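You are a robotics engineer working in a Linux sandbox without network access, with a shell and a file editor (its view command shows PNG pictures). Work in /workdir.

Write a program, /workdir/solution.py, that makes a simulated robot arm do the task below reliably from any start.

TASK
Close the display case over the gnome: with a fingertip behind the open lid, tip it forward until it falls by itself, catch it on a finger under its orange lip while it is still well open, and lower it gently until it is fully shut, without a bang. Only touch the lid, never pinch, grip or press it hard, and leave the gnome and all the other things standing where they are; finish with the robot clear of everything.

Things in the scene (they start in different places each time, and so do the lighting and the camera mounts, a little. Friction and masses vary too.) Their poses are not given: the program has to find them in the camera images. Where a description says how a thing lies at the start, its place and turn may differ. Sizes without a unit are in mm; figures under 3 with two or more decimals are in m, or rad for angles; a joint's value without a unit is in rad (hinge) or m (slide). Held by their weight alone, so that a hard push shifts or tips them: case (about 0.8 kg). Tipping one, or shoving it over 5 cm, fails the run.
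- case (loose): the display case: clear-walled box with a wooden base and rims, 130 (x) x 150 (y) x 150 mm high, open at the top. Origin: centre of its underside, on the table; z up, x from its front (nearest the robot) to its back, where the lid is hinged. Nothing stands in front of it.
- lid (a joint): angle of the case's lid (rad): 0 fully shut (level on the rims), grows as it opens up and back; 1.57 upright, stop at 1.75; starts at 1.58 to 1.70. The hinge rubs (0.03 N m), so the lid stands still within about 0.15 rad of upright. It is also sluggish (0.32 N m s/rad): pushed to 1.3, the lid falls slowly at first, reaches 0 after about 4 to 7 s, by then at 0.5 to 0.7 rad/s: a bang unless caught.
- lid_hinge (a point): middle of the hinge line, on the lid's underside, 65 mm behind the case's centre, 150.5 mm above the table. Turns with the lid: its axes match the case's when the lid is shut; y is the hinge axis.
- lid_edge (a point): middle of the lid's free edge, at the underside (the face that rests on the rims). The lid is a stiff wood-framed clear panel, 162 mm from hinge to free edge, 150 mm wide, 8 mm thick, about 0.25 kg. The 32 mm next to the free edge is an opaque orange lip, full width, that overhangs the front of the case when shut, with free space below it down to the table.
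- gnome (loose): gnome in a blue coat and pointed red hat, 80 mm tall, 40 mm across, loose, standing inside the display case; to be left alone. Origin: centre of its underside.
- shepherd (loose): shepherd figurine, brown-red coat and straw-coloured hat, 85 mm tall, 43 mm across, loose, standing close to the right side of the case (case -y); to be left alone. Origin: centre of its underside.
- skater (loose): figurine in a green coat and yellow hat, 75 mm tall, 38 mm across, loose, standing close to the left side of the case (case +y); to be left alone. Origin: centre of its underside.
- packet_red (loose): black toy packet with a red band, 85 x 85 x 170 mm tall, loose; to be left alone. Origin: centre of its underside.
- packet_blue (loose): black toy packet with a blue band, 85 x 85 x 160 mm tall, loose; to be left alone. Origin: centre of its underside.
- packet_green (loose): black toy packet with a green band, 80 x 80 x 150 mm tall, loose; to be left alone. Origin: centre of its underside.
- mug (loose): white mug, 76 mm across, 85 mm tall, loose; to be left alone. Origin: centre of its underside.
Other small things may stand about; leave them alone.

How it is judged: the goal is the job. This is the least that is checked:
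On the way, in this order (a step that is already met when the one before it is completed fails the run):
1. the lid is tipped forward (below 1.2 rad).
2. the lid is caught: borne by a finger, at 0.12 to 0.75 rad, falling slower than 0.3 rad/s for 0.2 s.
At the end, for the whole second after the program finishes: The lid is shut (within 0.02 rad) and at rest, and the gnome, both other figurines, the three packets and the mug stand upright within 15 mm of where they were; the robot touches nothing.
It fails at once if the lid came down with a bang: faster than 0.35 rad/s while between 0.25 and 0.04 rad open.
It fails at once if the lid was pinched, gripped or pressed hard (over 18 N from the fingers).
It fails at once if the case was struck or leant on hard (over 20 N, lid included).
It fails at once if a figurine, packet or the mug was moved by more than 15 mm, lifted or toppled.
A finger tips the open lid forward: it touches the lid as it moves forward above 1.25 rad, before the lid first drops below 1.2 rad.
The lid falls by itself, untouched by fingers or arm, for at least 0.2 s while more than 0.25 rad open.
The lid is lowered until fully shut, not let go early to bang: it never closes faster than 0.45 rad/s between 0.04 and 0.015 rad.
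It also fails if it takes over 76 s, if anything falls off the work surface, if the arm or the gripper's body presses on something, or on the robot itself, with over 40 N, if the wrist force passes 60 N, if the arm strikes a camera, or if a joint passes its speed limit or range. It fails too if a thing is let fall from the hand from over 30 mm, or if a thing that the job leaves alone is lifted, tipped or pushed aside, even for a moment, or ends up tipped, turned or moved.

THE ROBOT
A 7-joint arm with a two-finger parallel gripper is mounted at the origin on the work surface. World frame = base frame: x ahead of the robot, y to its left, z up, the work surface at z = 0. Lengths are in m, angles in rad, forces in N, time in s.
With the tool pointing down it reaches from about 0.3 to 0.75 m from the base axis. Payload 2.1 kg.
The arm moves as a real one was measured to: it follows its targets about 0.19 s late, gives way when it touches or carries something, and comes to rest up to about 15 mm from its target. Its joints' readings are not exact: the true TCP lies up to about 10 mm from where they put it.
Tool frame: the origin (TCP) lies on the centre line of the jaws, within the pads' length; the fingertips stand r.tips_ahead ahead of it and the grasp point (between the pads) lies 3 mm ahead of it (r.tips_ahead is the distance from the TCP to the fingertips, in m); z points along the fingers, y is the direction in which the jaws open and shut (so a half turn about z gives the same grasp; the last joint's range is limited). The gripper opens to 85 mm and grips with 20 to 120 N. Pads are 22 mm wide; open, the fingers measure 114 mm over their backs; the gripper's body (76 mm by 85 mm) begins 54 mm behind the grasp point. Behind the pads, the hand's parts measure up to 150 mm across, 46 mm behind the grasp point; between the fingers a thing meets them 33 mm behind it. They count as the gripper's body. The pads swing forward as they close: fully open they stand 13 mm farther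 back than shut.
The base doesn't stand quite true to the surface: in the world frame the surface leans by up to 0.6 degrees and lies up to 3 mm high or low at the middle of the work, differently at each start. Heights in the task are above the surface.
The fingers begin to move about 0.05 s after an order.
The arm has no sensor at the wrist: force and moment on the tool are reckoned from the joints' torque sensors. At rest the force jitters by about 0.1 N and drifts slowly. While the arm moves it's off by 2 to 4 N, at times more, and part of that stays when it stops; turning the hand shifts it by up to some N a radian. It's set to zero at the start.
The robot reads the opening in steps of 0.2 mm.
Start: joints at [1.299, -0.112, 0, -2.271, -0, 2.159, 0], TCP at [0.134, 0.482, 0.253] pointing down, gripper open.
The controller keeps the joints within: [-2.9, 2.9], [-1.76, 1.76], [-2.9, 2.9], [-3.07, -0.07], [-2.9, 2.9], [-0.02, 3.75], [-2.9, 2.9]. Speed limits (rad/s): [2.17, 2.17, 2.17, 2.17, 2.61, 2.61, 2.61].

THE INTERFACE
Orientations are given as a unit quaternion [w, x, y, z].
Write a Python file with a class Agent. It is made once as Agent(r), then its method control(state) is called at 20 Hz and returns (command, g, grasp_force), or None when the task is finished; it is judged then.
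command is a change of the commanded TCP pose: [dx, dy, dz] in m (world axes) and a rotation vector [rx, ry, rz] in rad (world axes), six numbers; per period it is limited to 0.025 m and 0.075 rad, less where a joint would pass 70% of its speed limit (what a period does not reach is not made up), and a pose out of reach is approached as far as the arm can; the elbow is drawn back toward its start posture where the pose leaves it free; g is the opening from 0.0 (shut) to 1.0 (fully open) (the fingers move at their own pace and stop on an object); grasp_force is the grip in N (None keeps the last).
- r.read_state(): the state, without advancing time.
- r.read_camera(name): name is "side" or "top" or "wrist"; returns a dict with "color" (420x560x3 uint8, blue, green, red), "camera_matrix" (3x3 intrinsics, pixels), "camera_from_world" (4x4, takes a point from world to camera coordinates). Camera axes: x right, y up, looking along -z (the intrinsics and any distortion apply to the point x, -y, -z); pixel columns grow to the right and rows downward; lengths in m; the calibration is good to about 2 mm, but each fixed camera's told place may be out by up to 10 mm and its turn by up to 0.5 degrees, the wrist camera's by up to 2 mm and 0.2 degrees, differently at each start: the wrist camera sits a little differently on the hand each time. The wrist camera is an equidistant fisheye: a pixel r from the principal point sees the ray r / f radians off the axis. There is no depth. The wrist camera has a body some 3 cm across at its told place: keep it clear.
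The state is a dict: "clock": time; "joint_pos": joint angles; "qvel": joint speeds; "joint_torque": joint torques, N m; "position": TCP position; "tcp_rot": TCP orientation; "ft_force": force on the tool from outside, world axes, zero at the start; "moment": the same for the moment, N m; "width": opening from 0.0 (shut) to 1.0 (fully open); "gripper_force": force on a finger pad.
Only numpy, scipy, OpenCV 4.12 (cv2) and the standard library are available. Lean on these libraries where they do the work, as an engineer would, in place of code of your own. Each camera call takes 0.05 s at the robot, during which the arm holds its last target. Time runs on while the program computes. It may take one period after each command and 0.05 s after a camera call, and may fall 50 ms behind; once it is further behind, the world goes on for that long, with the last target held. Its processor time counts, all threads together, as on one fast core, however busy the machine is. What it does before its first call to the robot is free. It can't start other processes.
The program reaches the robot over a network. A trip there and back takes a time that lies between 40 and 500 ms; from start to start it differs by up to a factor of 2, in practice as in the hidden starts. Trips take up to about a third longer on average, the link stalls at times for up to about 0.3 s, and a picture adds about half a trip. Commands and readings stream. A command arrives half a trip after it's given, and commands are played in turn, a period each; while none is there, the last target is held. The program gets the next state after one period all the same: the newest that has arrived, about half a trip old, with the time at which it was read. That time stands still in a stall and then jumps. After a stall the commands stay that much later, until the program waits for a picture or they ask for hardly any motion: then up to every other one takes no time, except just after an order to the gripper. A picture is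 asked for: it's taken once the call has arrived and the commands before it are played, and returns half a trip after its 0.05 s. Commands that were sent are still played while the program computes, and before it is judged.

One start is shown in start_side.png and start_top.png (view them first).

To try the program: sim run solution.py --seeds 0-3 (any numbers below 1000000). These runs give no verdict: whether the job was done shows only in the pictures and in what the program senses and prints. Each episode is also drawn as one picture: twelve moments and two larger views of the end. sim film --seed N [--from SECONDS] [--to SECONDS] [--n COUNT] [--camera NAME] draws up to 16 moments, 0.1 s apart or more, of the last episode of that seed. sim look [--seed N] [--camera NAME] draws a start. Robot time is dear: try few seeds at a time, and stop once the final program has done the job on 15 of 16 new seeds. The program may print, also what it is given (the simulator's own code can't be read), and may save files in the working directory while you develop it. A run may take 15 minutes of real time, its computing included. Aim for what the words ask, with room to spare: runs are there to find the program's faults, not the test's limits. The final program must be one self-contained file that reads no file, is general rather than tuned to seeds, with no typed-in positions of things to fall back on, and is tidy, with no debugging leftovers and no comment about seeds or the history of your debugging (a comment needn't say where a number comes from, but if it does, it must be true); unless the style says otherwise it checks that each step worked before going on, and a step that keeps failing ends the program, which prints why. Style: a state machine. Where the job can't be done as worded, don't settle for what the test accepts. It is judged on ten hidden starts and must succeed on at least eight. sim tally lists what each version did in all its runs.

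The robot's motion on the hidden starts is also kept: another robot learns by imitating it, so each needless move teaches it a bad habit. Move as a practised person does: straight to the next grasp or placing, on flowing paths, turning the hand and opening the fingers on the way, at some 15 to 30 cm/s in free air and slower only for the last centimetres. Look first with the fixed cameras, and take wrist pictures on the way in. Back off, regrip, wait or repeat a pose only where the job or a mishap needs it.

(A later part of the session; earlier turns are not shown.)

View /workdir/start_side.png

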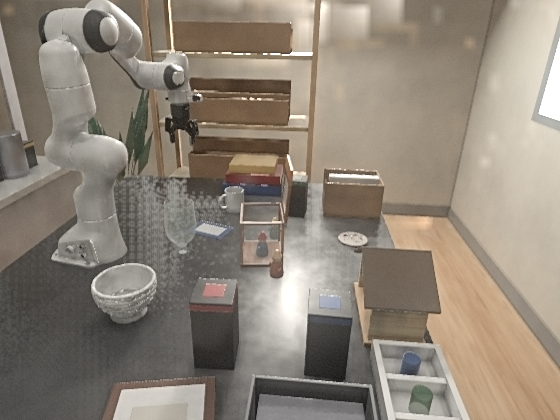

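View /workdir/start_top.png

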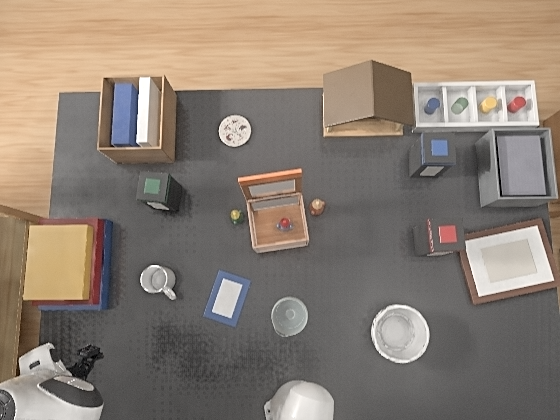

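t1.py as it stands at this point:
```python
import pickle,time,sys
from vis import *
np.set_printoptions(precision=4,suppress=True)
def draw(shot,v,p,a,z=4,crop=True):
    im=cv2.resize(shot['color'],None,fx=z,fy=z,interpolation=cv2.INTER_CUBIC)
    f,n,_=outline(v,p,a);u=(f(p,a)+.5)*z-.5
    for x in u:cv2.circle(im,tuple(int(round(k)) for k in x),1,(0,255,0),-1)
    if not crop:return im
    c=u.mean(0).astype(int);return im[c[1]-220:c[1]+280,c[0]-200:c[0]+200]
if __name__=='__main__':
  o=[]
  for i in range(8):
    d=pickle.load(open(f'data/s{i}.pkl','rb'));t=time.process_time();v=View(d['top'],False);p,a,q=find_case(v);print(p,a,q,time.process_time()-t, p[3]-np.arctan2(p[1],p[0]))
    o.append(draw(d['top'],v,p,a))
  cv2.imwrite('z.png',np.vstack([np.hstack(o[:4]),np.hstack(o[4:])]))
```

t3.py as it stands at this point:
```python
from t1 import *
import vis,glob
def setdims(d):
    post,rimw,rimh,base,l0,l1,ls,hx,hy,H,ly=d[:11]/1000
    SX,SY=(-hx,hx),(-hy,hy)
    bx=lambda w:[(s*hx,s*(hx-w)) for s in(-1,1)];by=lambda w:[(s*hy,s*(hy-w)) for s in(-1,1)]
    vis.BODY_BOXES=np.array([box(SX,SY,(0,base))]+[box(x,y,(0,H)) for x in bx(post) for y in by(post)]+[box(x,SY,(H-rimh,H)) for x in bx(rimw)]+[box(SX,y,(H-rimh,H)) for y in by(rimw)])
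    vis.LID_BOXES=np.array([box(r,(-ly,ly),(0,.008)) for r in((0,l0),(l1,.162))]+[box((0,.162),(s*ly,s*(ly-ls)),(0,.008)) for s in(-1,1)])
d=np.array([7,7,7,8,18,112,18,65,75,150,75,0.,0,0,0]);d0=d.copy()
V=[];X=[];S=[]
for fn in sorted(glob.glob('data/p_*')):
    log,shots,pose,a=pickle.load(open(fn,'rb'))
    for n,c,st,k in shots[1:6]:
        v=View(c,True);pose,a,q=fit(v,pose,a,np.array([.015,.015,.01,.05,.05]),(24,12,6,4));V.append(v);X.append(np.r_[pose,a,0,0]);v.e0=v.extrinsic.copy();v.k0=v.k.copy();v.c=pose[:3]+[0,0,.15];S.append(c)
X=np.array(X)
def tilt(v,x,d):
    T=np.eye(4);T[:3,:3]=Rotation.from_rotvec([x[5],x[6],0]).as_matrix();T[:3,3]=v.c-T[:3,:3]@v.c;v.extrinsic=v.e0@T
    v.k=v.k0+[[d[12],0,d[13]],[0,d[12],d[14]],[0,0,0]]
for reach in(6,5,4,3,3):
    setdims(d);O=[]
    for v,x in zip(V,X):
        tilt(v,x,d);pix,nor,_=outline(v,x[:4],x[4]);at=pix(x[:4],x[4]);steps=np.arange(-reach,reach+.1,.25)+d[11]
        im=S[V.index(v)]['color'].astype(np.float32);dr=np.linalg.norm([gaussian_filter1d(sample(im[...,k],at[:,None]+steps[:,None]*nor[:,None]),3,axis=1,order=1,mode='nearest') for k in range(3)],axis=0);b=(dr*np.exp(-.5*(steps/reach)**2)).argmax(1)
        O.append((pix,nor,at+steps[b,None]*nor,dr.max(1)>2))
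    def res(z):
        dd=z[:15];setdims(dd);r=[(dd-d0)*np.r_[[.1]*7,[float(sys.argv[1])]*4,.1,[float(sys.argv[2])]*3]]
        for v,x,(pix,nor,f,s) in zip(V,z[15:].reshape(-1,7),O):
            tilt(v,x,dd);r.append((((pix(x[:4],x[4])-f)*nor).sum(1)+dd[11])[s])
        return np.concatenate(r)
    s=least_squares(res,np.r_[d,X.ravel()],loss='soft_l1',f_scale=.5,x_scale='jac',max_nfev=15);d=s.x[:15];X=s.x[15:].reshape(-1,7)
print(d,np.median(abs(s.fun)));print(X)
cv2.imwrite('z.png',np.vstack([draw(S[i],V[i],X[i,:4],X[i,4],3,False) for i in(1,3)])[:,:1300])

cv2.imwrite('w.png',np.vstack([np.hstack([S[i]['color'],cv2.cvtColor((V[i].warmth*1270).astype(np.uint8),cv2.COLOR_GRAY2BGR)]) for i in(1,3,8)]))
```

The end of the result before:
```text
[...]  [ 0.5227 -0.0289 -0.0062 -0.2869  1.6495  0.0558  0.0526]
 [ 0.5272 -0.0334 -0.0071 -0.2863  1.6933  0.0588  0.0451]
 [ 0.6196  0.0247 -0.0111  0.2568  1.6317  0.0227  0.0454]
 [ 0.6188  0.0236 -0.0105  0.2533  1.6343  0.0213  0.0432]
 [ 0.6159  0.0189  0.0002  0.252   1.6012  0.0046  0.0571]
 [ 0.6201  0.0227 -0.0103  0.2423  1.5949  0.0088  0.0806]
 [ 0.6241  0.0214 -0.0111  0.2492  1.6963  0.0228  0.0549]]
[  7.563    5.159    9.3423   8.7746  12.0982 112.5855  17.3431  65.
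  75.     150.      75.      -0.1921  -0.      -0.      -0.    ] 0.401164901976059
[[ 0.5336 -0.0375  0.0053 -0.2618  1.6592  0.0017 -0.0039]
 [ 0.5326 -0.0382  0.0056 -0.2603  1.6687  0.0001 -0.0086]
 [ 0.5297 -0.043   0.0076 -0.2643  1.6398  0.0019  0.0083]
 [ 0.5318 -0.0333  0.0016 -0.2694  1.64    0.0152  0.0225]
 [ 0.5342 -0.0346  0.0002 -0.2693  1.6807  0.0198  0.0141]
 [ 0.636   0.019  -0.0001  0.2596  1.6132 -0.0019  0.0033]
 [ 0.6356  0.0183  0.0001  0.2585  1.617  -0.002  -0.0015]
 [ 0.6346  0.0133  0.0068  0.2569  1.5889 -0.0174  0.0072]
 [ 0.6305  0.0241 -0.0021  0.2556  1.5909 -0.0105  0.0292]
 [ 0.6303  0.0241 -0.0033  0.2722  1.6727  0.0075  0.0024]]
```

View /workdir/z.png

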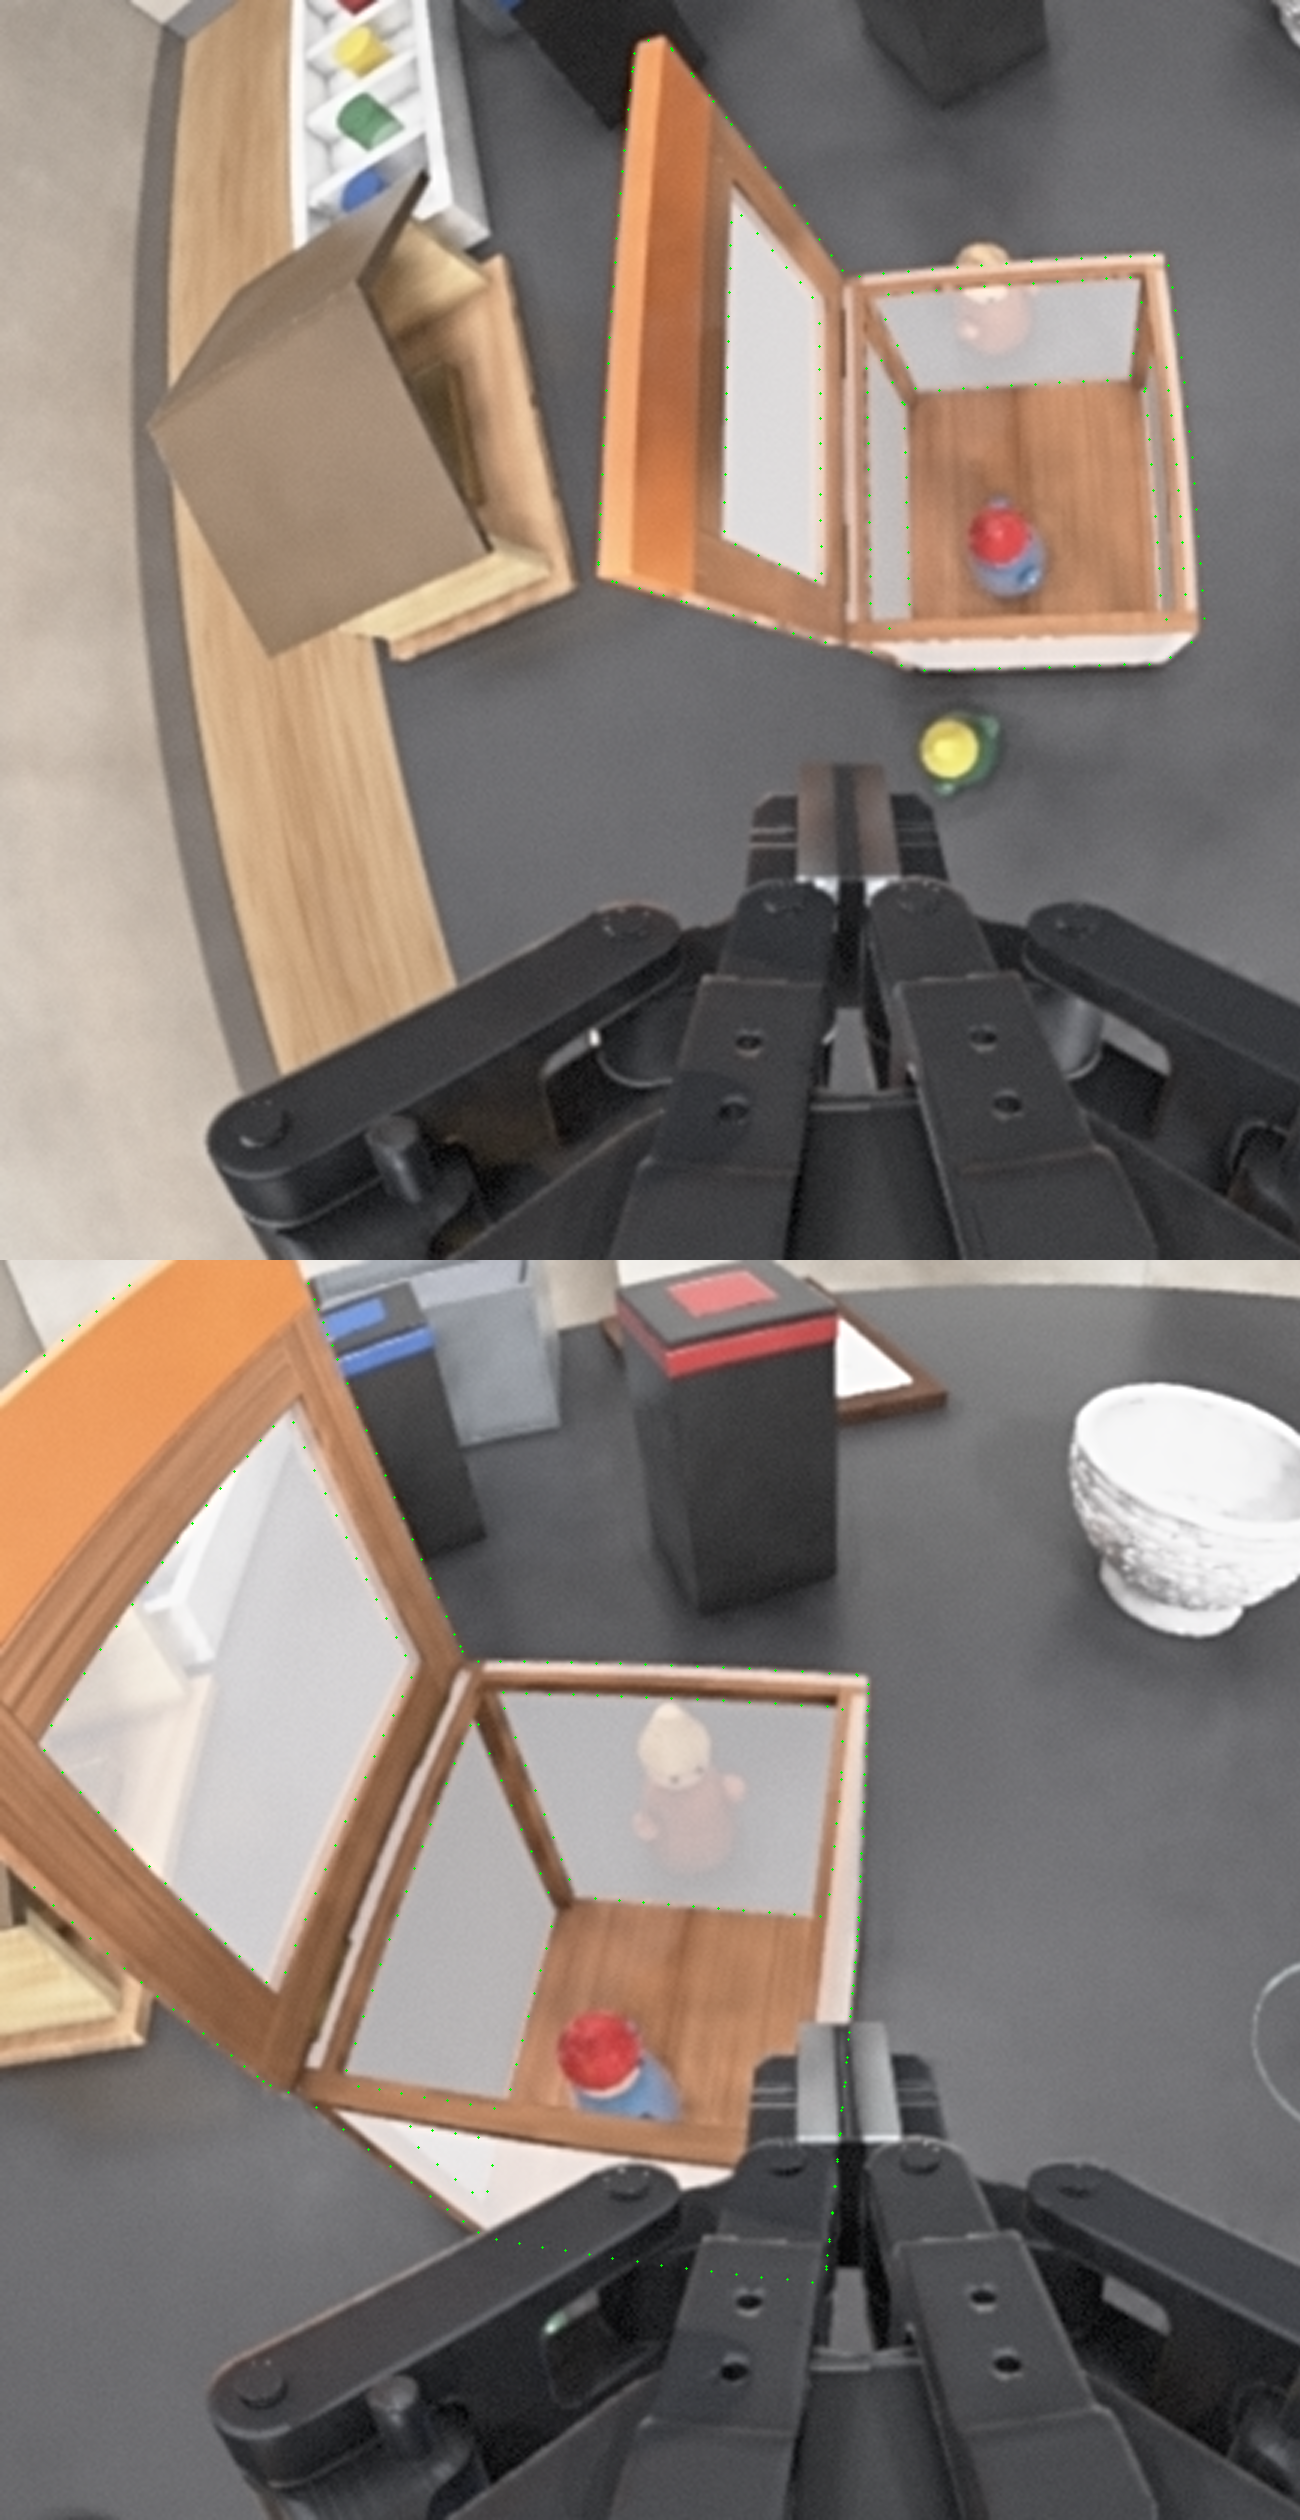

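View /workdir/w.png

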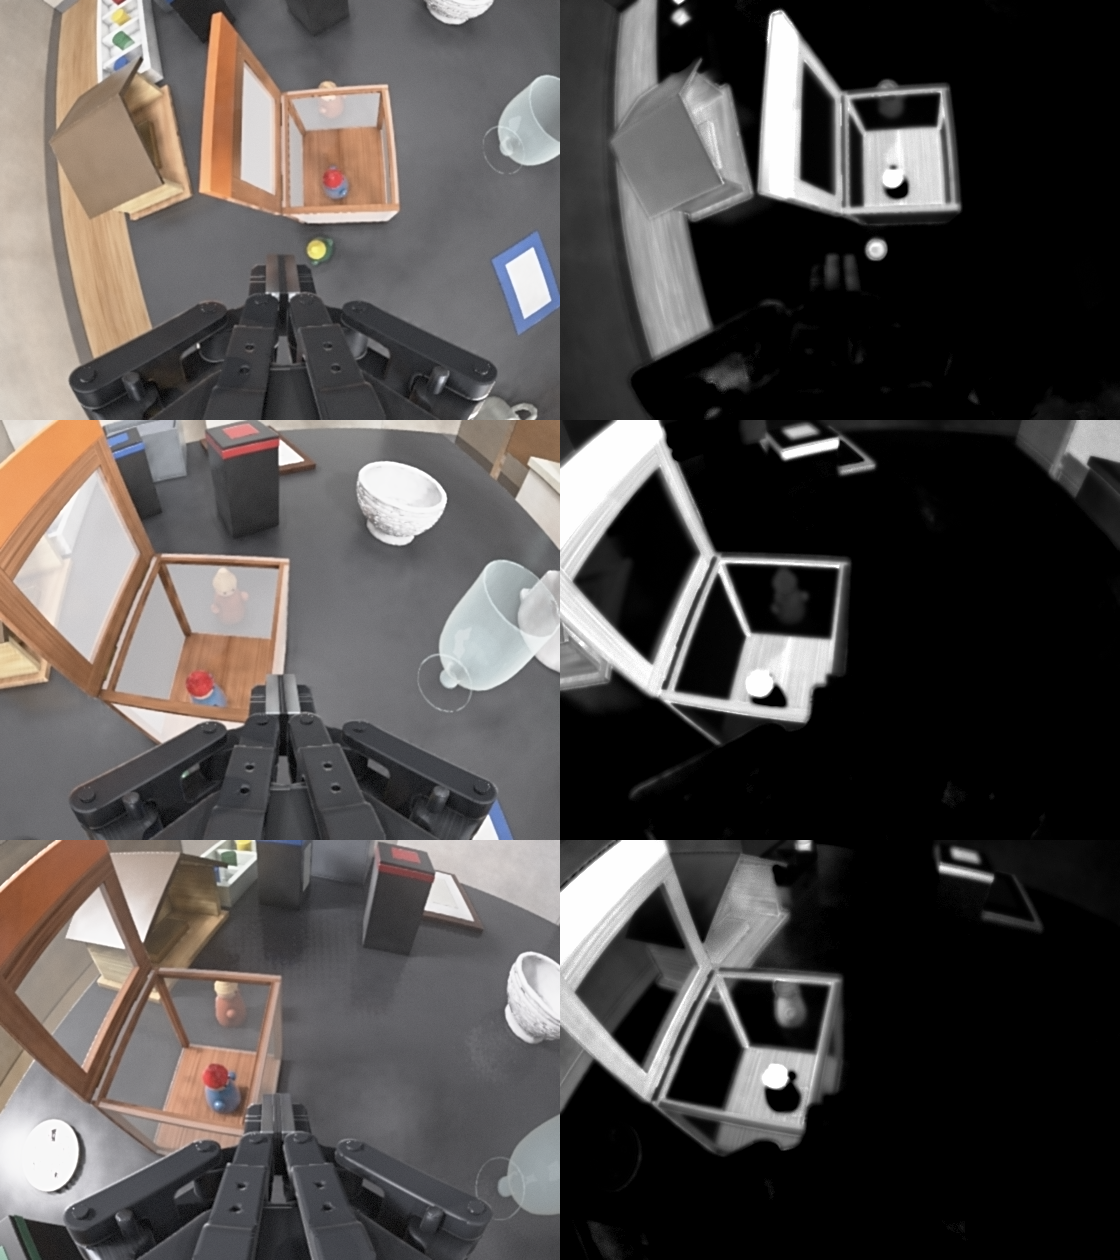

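```bash
cd /workdir; cat > t4.py <<'E'
from t1 import *
log,shots,pose,a=pickle.load(open('data/p_534.pkl','rb'))
v=View(shots[2][1],True)
L=np.array([(.162,.075,.008),(.162,.075,0),(.162,-.075,.008),(.162,-.075,0),(.13,.075,0),(.13,-.075,0)]);B=np.array([(-.065,-.075,.15),(-.065,.075,.15),(.065,-.075,.15),(.065,.075,.15),(-.065,.075,0),(.065,.075,0)])
U=(np.array([(598,574),(631,581),(637,44),(665,36),(695,598),(713,120),(1165,254),(1198,629),(845,277),(846,640),(1163,665),(902,670)])+.5)/3-.5
def res(x):
    P=np.r_[lid_to_case(L,x[4]),B];P=Rotation.from_rotvec([x[5],x[6],0]).apply(P-[0,0,.15])+[0,0,.15]
    return (v.project(case_to_world(P,x[:4]))-U).ravel()
s=least_squares(res,np.r_[pose,a,0,0]);print(s.x,s.fun.reshape(-1,2))
im=shots[5][1]['color'][:330,:300]
log,shots2,pose,a=pickle.load(open('data/p_615.pkl','rb'))
cv2.imwrite('z.png',cv2.resize(np.hstack([im,shots2[5][1]['color'][:330,:300]]),None,fx=3,fy=3,interpolation=cv2.INTER_CUBIC))
E
python3 t4.py; sed -i 's/d=np.array(\[7,7,7,8,18,112,18/d=np.array([8,8,8,10,18,112,18/; s/in(6,5,4,3,3)/in(8,8,6,5,4,3,3)/' t3.py; OMP_NUM_THREADS=1 python3 t3.py 1000 1000
```

View /workdir/z.png

```text
[ 0.5345 -0.0388  0.0031 -0.265   1.6544 -0.0017 -0.0037] [[ 0.7355  1.6847]
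 [-0.1642 -1.3503]
 [ 0.3804  1.5818]
 [-0.4223  1.7316]
 [-0.4161 -0.6067]
 [-0.3684 -5.9474]
 [-0.8836  0.9301]
 [-0.3494  1.2853]
 [-0.1013  0.7573]
 [ 0.6597  0.9817]
 [-1.7253 -0.7357]
 [ 2.6155 -0.2477]]
[  7.8586   0.9666  13.3816  10.212   12.645  111.9893  17.8071  65.
  75.     150.      75.      -0.4429  -0.       0.       0.    ] 0.36907086519304366
[[ 0.534  -0.0372  0.0084 -0.2603  1.6412  0.0024  0.0031]
 [ 0.5334 -0.0378  0.0088 -0.2594  1.6487  0.0015 -0.0011]
 [ 0.5304 -0.0426  0.0108 -0.2657  1.6365 -0.0091  0.0116]
 [ 0.5308 -0.0321  0.0024 -0.2643  1.6437  0.0145  0.0173]
 [ 0.5357 -0.0378  0.0011 -0.2703  1.6774  0.0482  0.0284]
 [ 0.636   0.0204  0.0036  0.2571  1.5968 -0.0053  0.0027]
 [ 0.6356  0.0197  0.0041  0.2569  1.5957 -0.0055  0.0048]
 [ 0.6361  0.0146  0.0108  0.258   1.5739 -0.0122  0.0115]
 [ 0.6285  0.0242 -0.0011  0.2655  1.5974 -0.0066  0.0262]
 [ 0.6331  0.0226 -0.0025  0.2684  1.6709  0.021   0.0294]]
```

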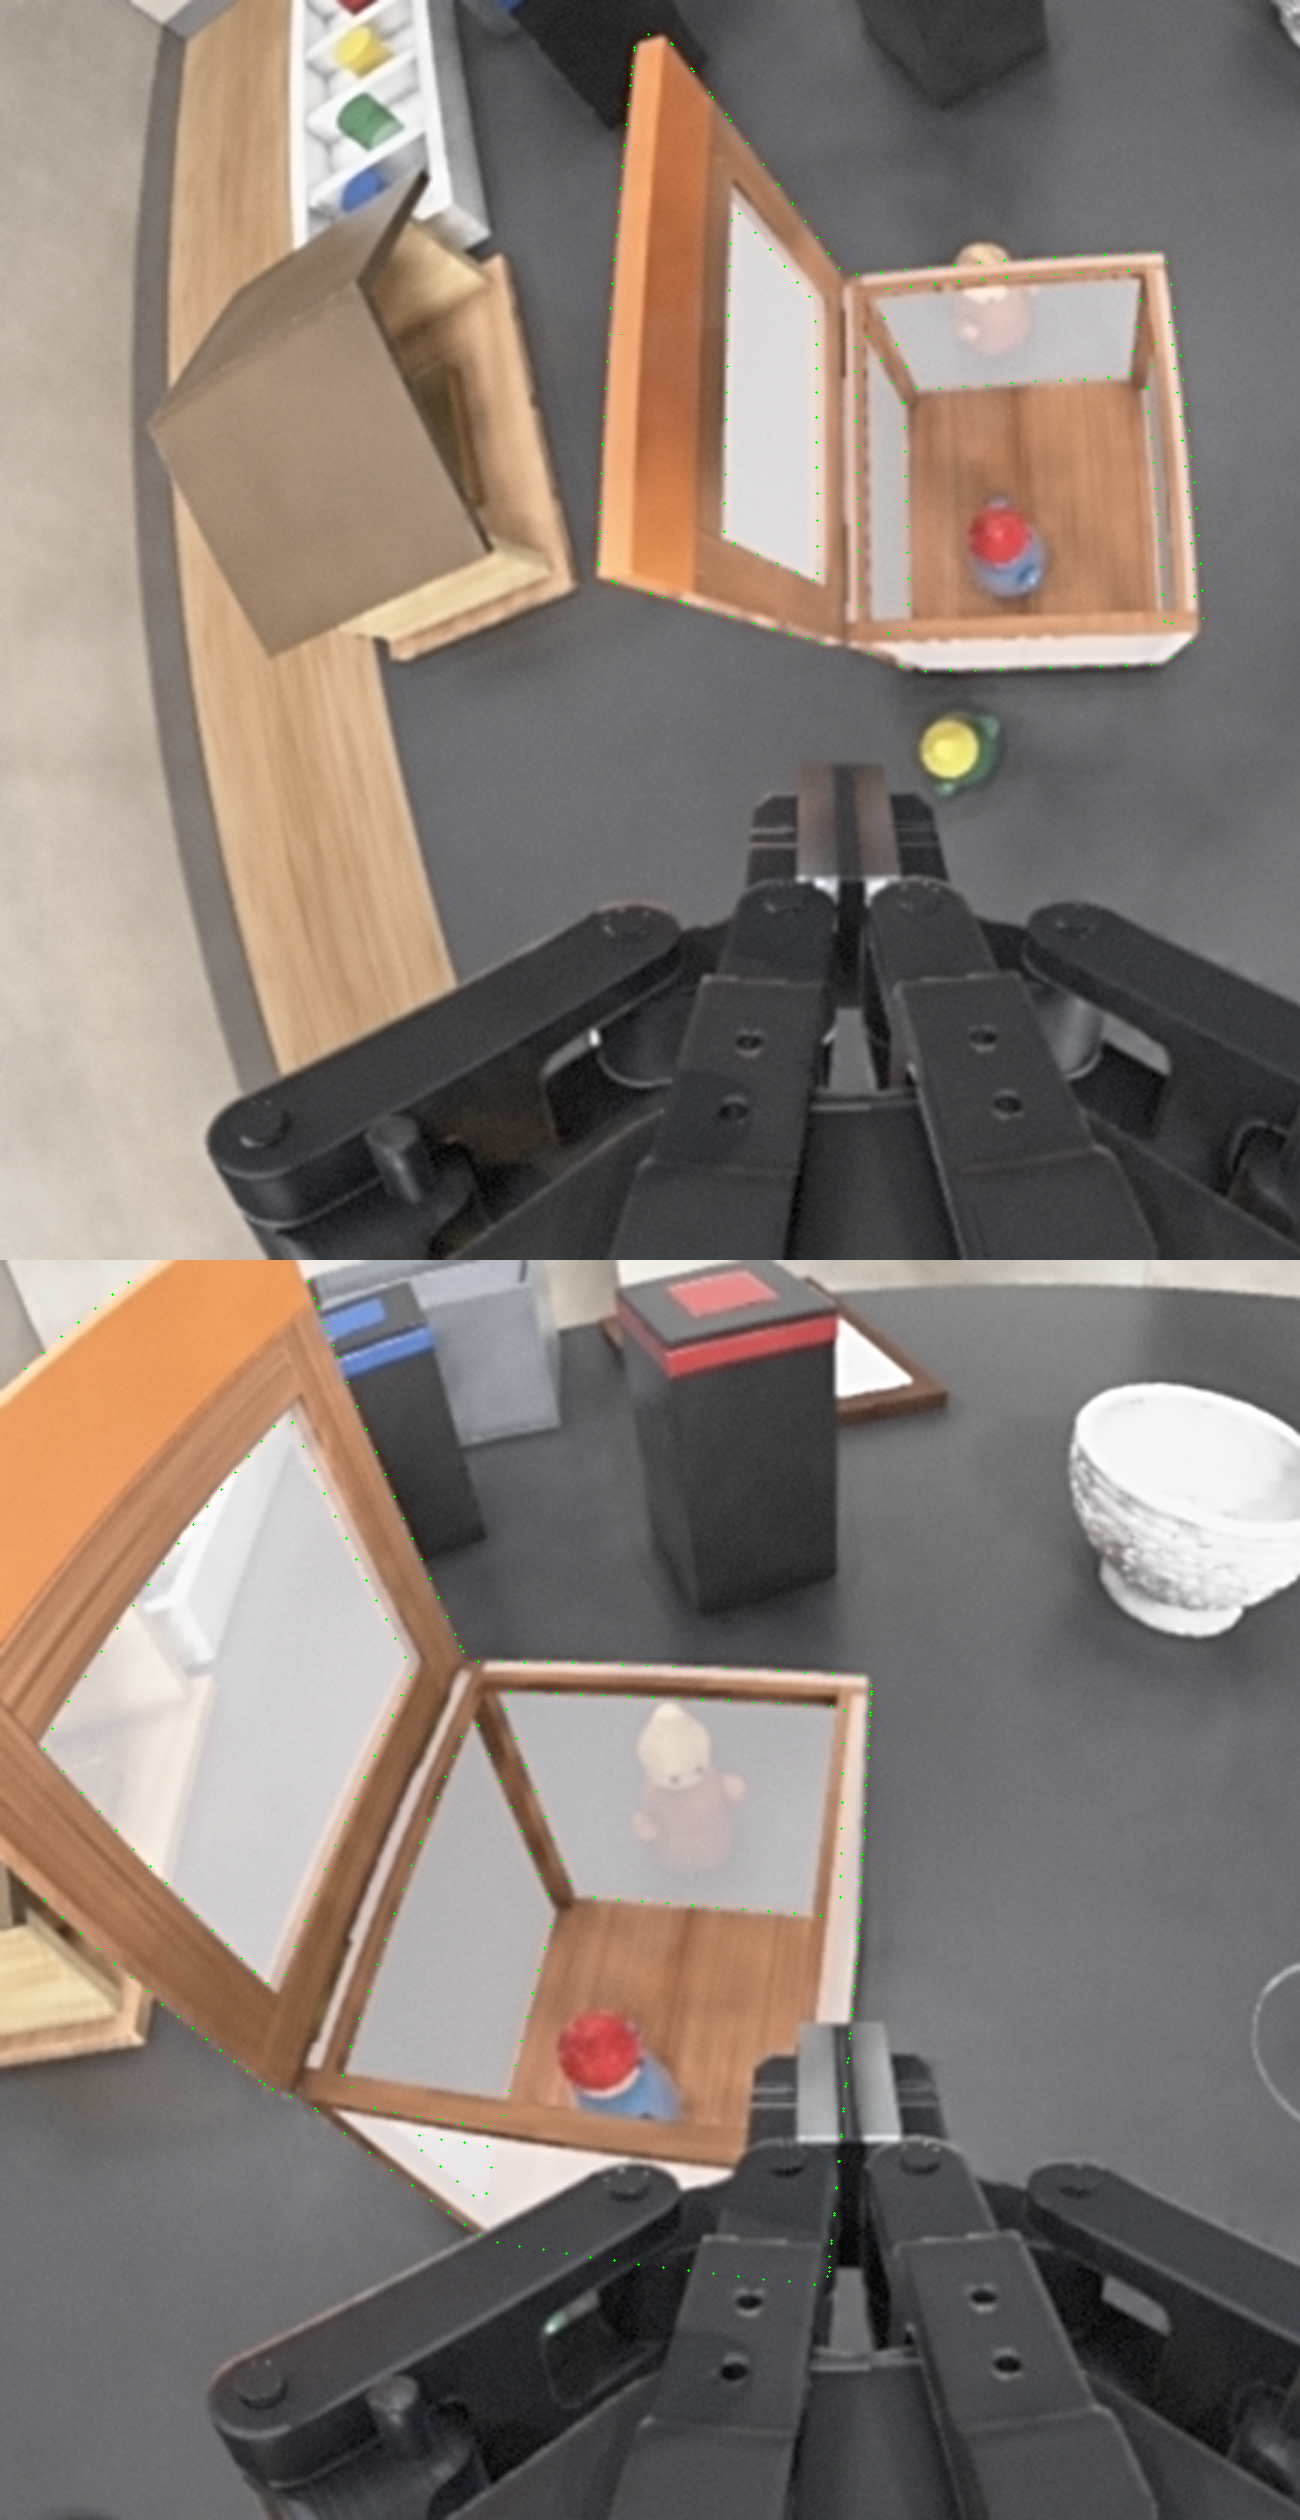

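```bash
cd /workdir; python3 - <<'E'
s=open('t3.py').read()
s=s.replace("75,0.,0,0,0])","75,0.,0,0,0,0,0,0,0])").replace("[0,d[12],d[14]],[0,0,0]]","[0,d[15],d[14]],[0,0,0]];v.k1=d[16]/100;vis.HINGE=np.array([.065+d[17]/1000,0,.1505+d[18]/1000])").replace(":15]",":19]").replace("[15:]","[19:]").replace("[float(sys.argv[2])]*3]","eval(sys.argv[2])]").replace("[.1]*7","[2]*7").replace('8,8,8,10,18,112','8,8,8,10,14,112')
s=s.replace("V=[];X","""def pr(self,points):
    p = points @ self.extrinsic[:, :3].T + self.extrinsic[:, 3];o=np.linalg.norm(p[..., :2], axis=-1, keepdims=True) + 1e-9;t=np.arctan2(o,p[...,2:])
    return p[...,:2]/o*t*(1+getattr(self,'k1',0)*t*t)*self.k.diagonal()[:2] + self.k[:2, 2]
View.project=pr
cov=vis.covered
def cv(v,px,p,a):
    r=(px-v.k[:2,2])/v.k.diagonal()[:2];u=r.copy()
    for _ in range(6):u=r/(1+getattr(v,'k1',0)*(u*u).sum(1,keepdims=True))
    return cov(v,u*v.k.diagonal()[:2]+v.k[:2,2],p,a)
vis.covered=cv
V=[];X""").replace("np.median(abs(s.fun))","np.median(abs(s.fun)),s.cost/len(s.fun)").replace("'z.png'","'z%s.png'%sys.argv[3]")
open('t5.py','w').write(s)
E
export OMP_NUM_THREADS=1; (python3 t5.py 1000 "[1e3]*7" a>a.txt & python3 t5.py 1000 "[.1,.3,.3,.1,.1,1e3,1e3]" b >b.txt & python3 t5.py .5 "[1e3]*5+[.5,.5]" c >c.txt; wait); cat a.txt b.txt c.txt
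```

```text
[  7.8839   1.101   13.1017  10.1891  12.8169 112.0344  17.817   65.
  75.     150.      75.      -0.4551   0.       0.       0.      -0.
   0.      -0.       0.    ] 0.37839877622537754 0.17399413369461106
[[ 0.5341 -0.0371  0.0086 -0.2602  1.6399  0.0027  0.0036]
 [ 0.5334 -0.0378  0.0089 -0.2596  1.6484  0.0013 -0.0011]
 [ 0.5304 -0.0426  0.0109 -0.2657  1.636  -0.0095  0.012 ]
 [ 0.5308 -0.0321  0.0023 -0.2644  1.6445  0.0142  0.017 ]
 [ 0.5357 -0.0379  0.001  -0.2703  1.6786  0.0478  0.0283]
 [ 0.636   0.0203  0.0034  0.2577  1.5982 -0.0045  0.0026]
 [ 0.6356  0.0196  0.0041  0.2569  1.5958 -0.0055  0.0047]
 [ 0.6361  0.0146  0.0108  0.2582  1.5742 -0.0124  0.0113]
 [ 0.6285  0.0242 -0.0011  0.2663  1.5974 -0.0066  0.0261]
 [ 0.6331  0.0227 -0.0027  0.2685  1.6679  0.0201  0.0286]]
[  7.7685   1.1663  13.185   10.5376  12.2516 112.1321  17.833   65.
  75.     150.      75.      -0.4859  -0.2873   1.4932   2.0409   0.4561
   1.1936  -0.      -0.    ] 0.4167785550766474 0.17963177440336137
[[ 0.5351 -0.0398  0.0083 -0.2612  1.6424 -0.004   0.0008]
 [ 0.5344 -0.0405  0.0084 -0.2602  1.6516 -0.0055 -0.0044]
 [ 0.5315 -0.0454  0.0095 -0.2658  1.637  -0.0183  0.008 ]
 [ 0.5322 -0.0345  0.0022 -0.2643  1.6372  0.0088  0.0183]
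 [ 0.5366 -0.0396  0.0011 -0.2681  1.6688  0.0415  0.026 ]
 [ 0.6375  0.0173  0.0011  0.2547  1.5852 -0.0127  0.0361]
 [ 0.6376  0.0172  0.002   0.2566  1.6118 -0.0075 -0.0054]
 [ 0.6387  0.0127  0.0093  0.2584  1.5721 -0.02    0.0055]
 [ 0.6315  0.0229 -0.0014  0.2652  1.5839 -0.0117  0.0288]
 [ 0.6348  0.0218 -0.0027  0.2689  1.6565  0.0151  0.0236]]
[  9.1574   2.3545  13.1943   6.5673  14.0505 111.371   18.5486  65.5465
  75.8704 145.1102  75.358   -0.9219   0.      -0.      -0.      -0.
   0.      -2.4767  -4.07  ] 0.3685721195881856 0.17112266782051405
[[ 0.5343 -0.0369  0.014  -0.2583  1.6516  0.0043  0.005 ]
 [ 0.5338 -0.0376  0.0144 -0.2584  1.6559  0.0036  0.0037]
 [ 0.531  -0.0429  0.0149 -0.2652  1.6438 -0.0025  0.0163]
 [ 0.5317 -0.0318  0.0076 -0.2652  1.6488  0.0173  0.0246]
 [ 0.5355 -0.0375  0.0063 -0.2676  1.7239  0.053   0.0306]
 [ 0.6357  0.0204  0.0081  0.2585  1.6211 -0.0026 -0.0025]
 [ 0.6349  0.0206  0.0104  0.2548  1.6036 -0.0121  0.0097]
 [ 0.6346  0.0135  0.012   0.2567  1.6061 -0.0168  0.0079]
 [ 0.6292  0.0245  0.0037  0.2636  1.6051 -0.0095  0.0336]
 [ 0.6325  0.0226  0.0026  0.2692  1.7295  0.0258  0.0335]]
```

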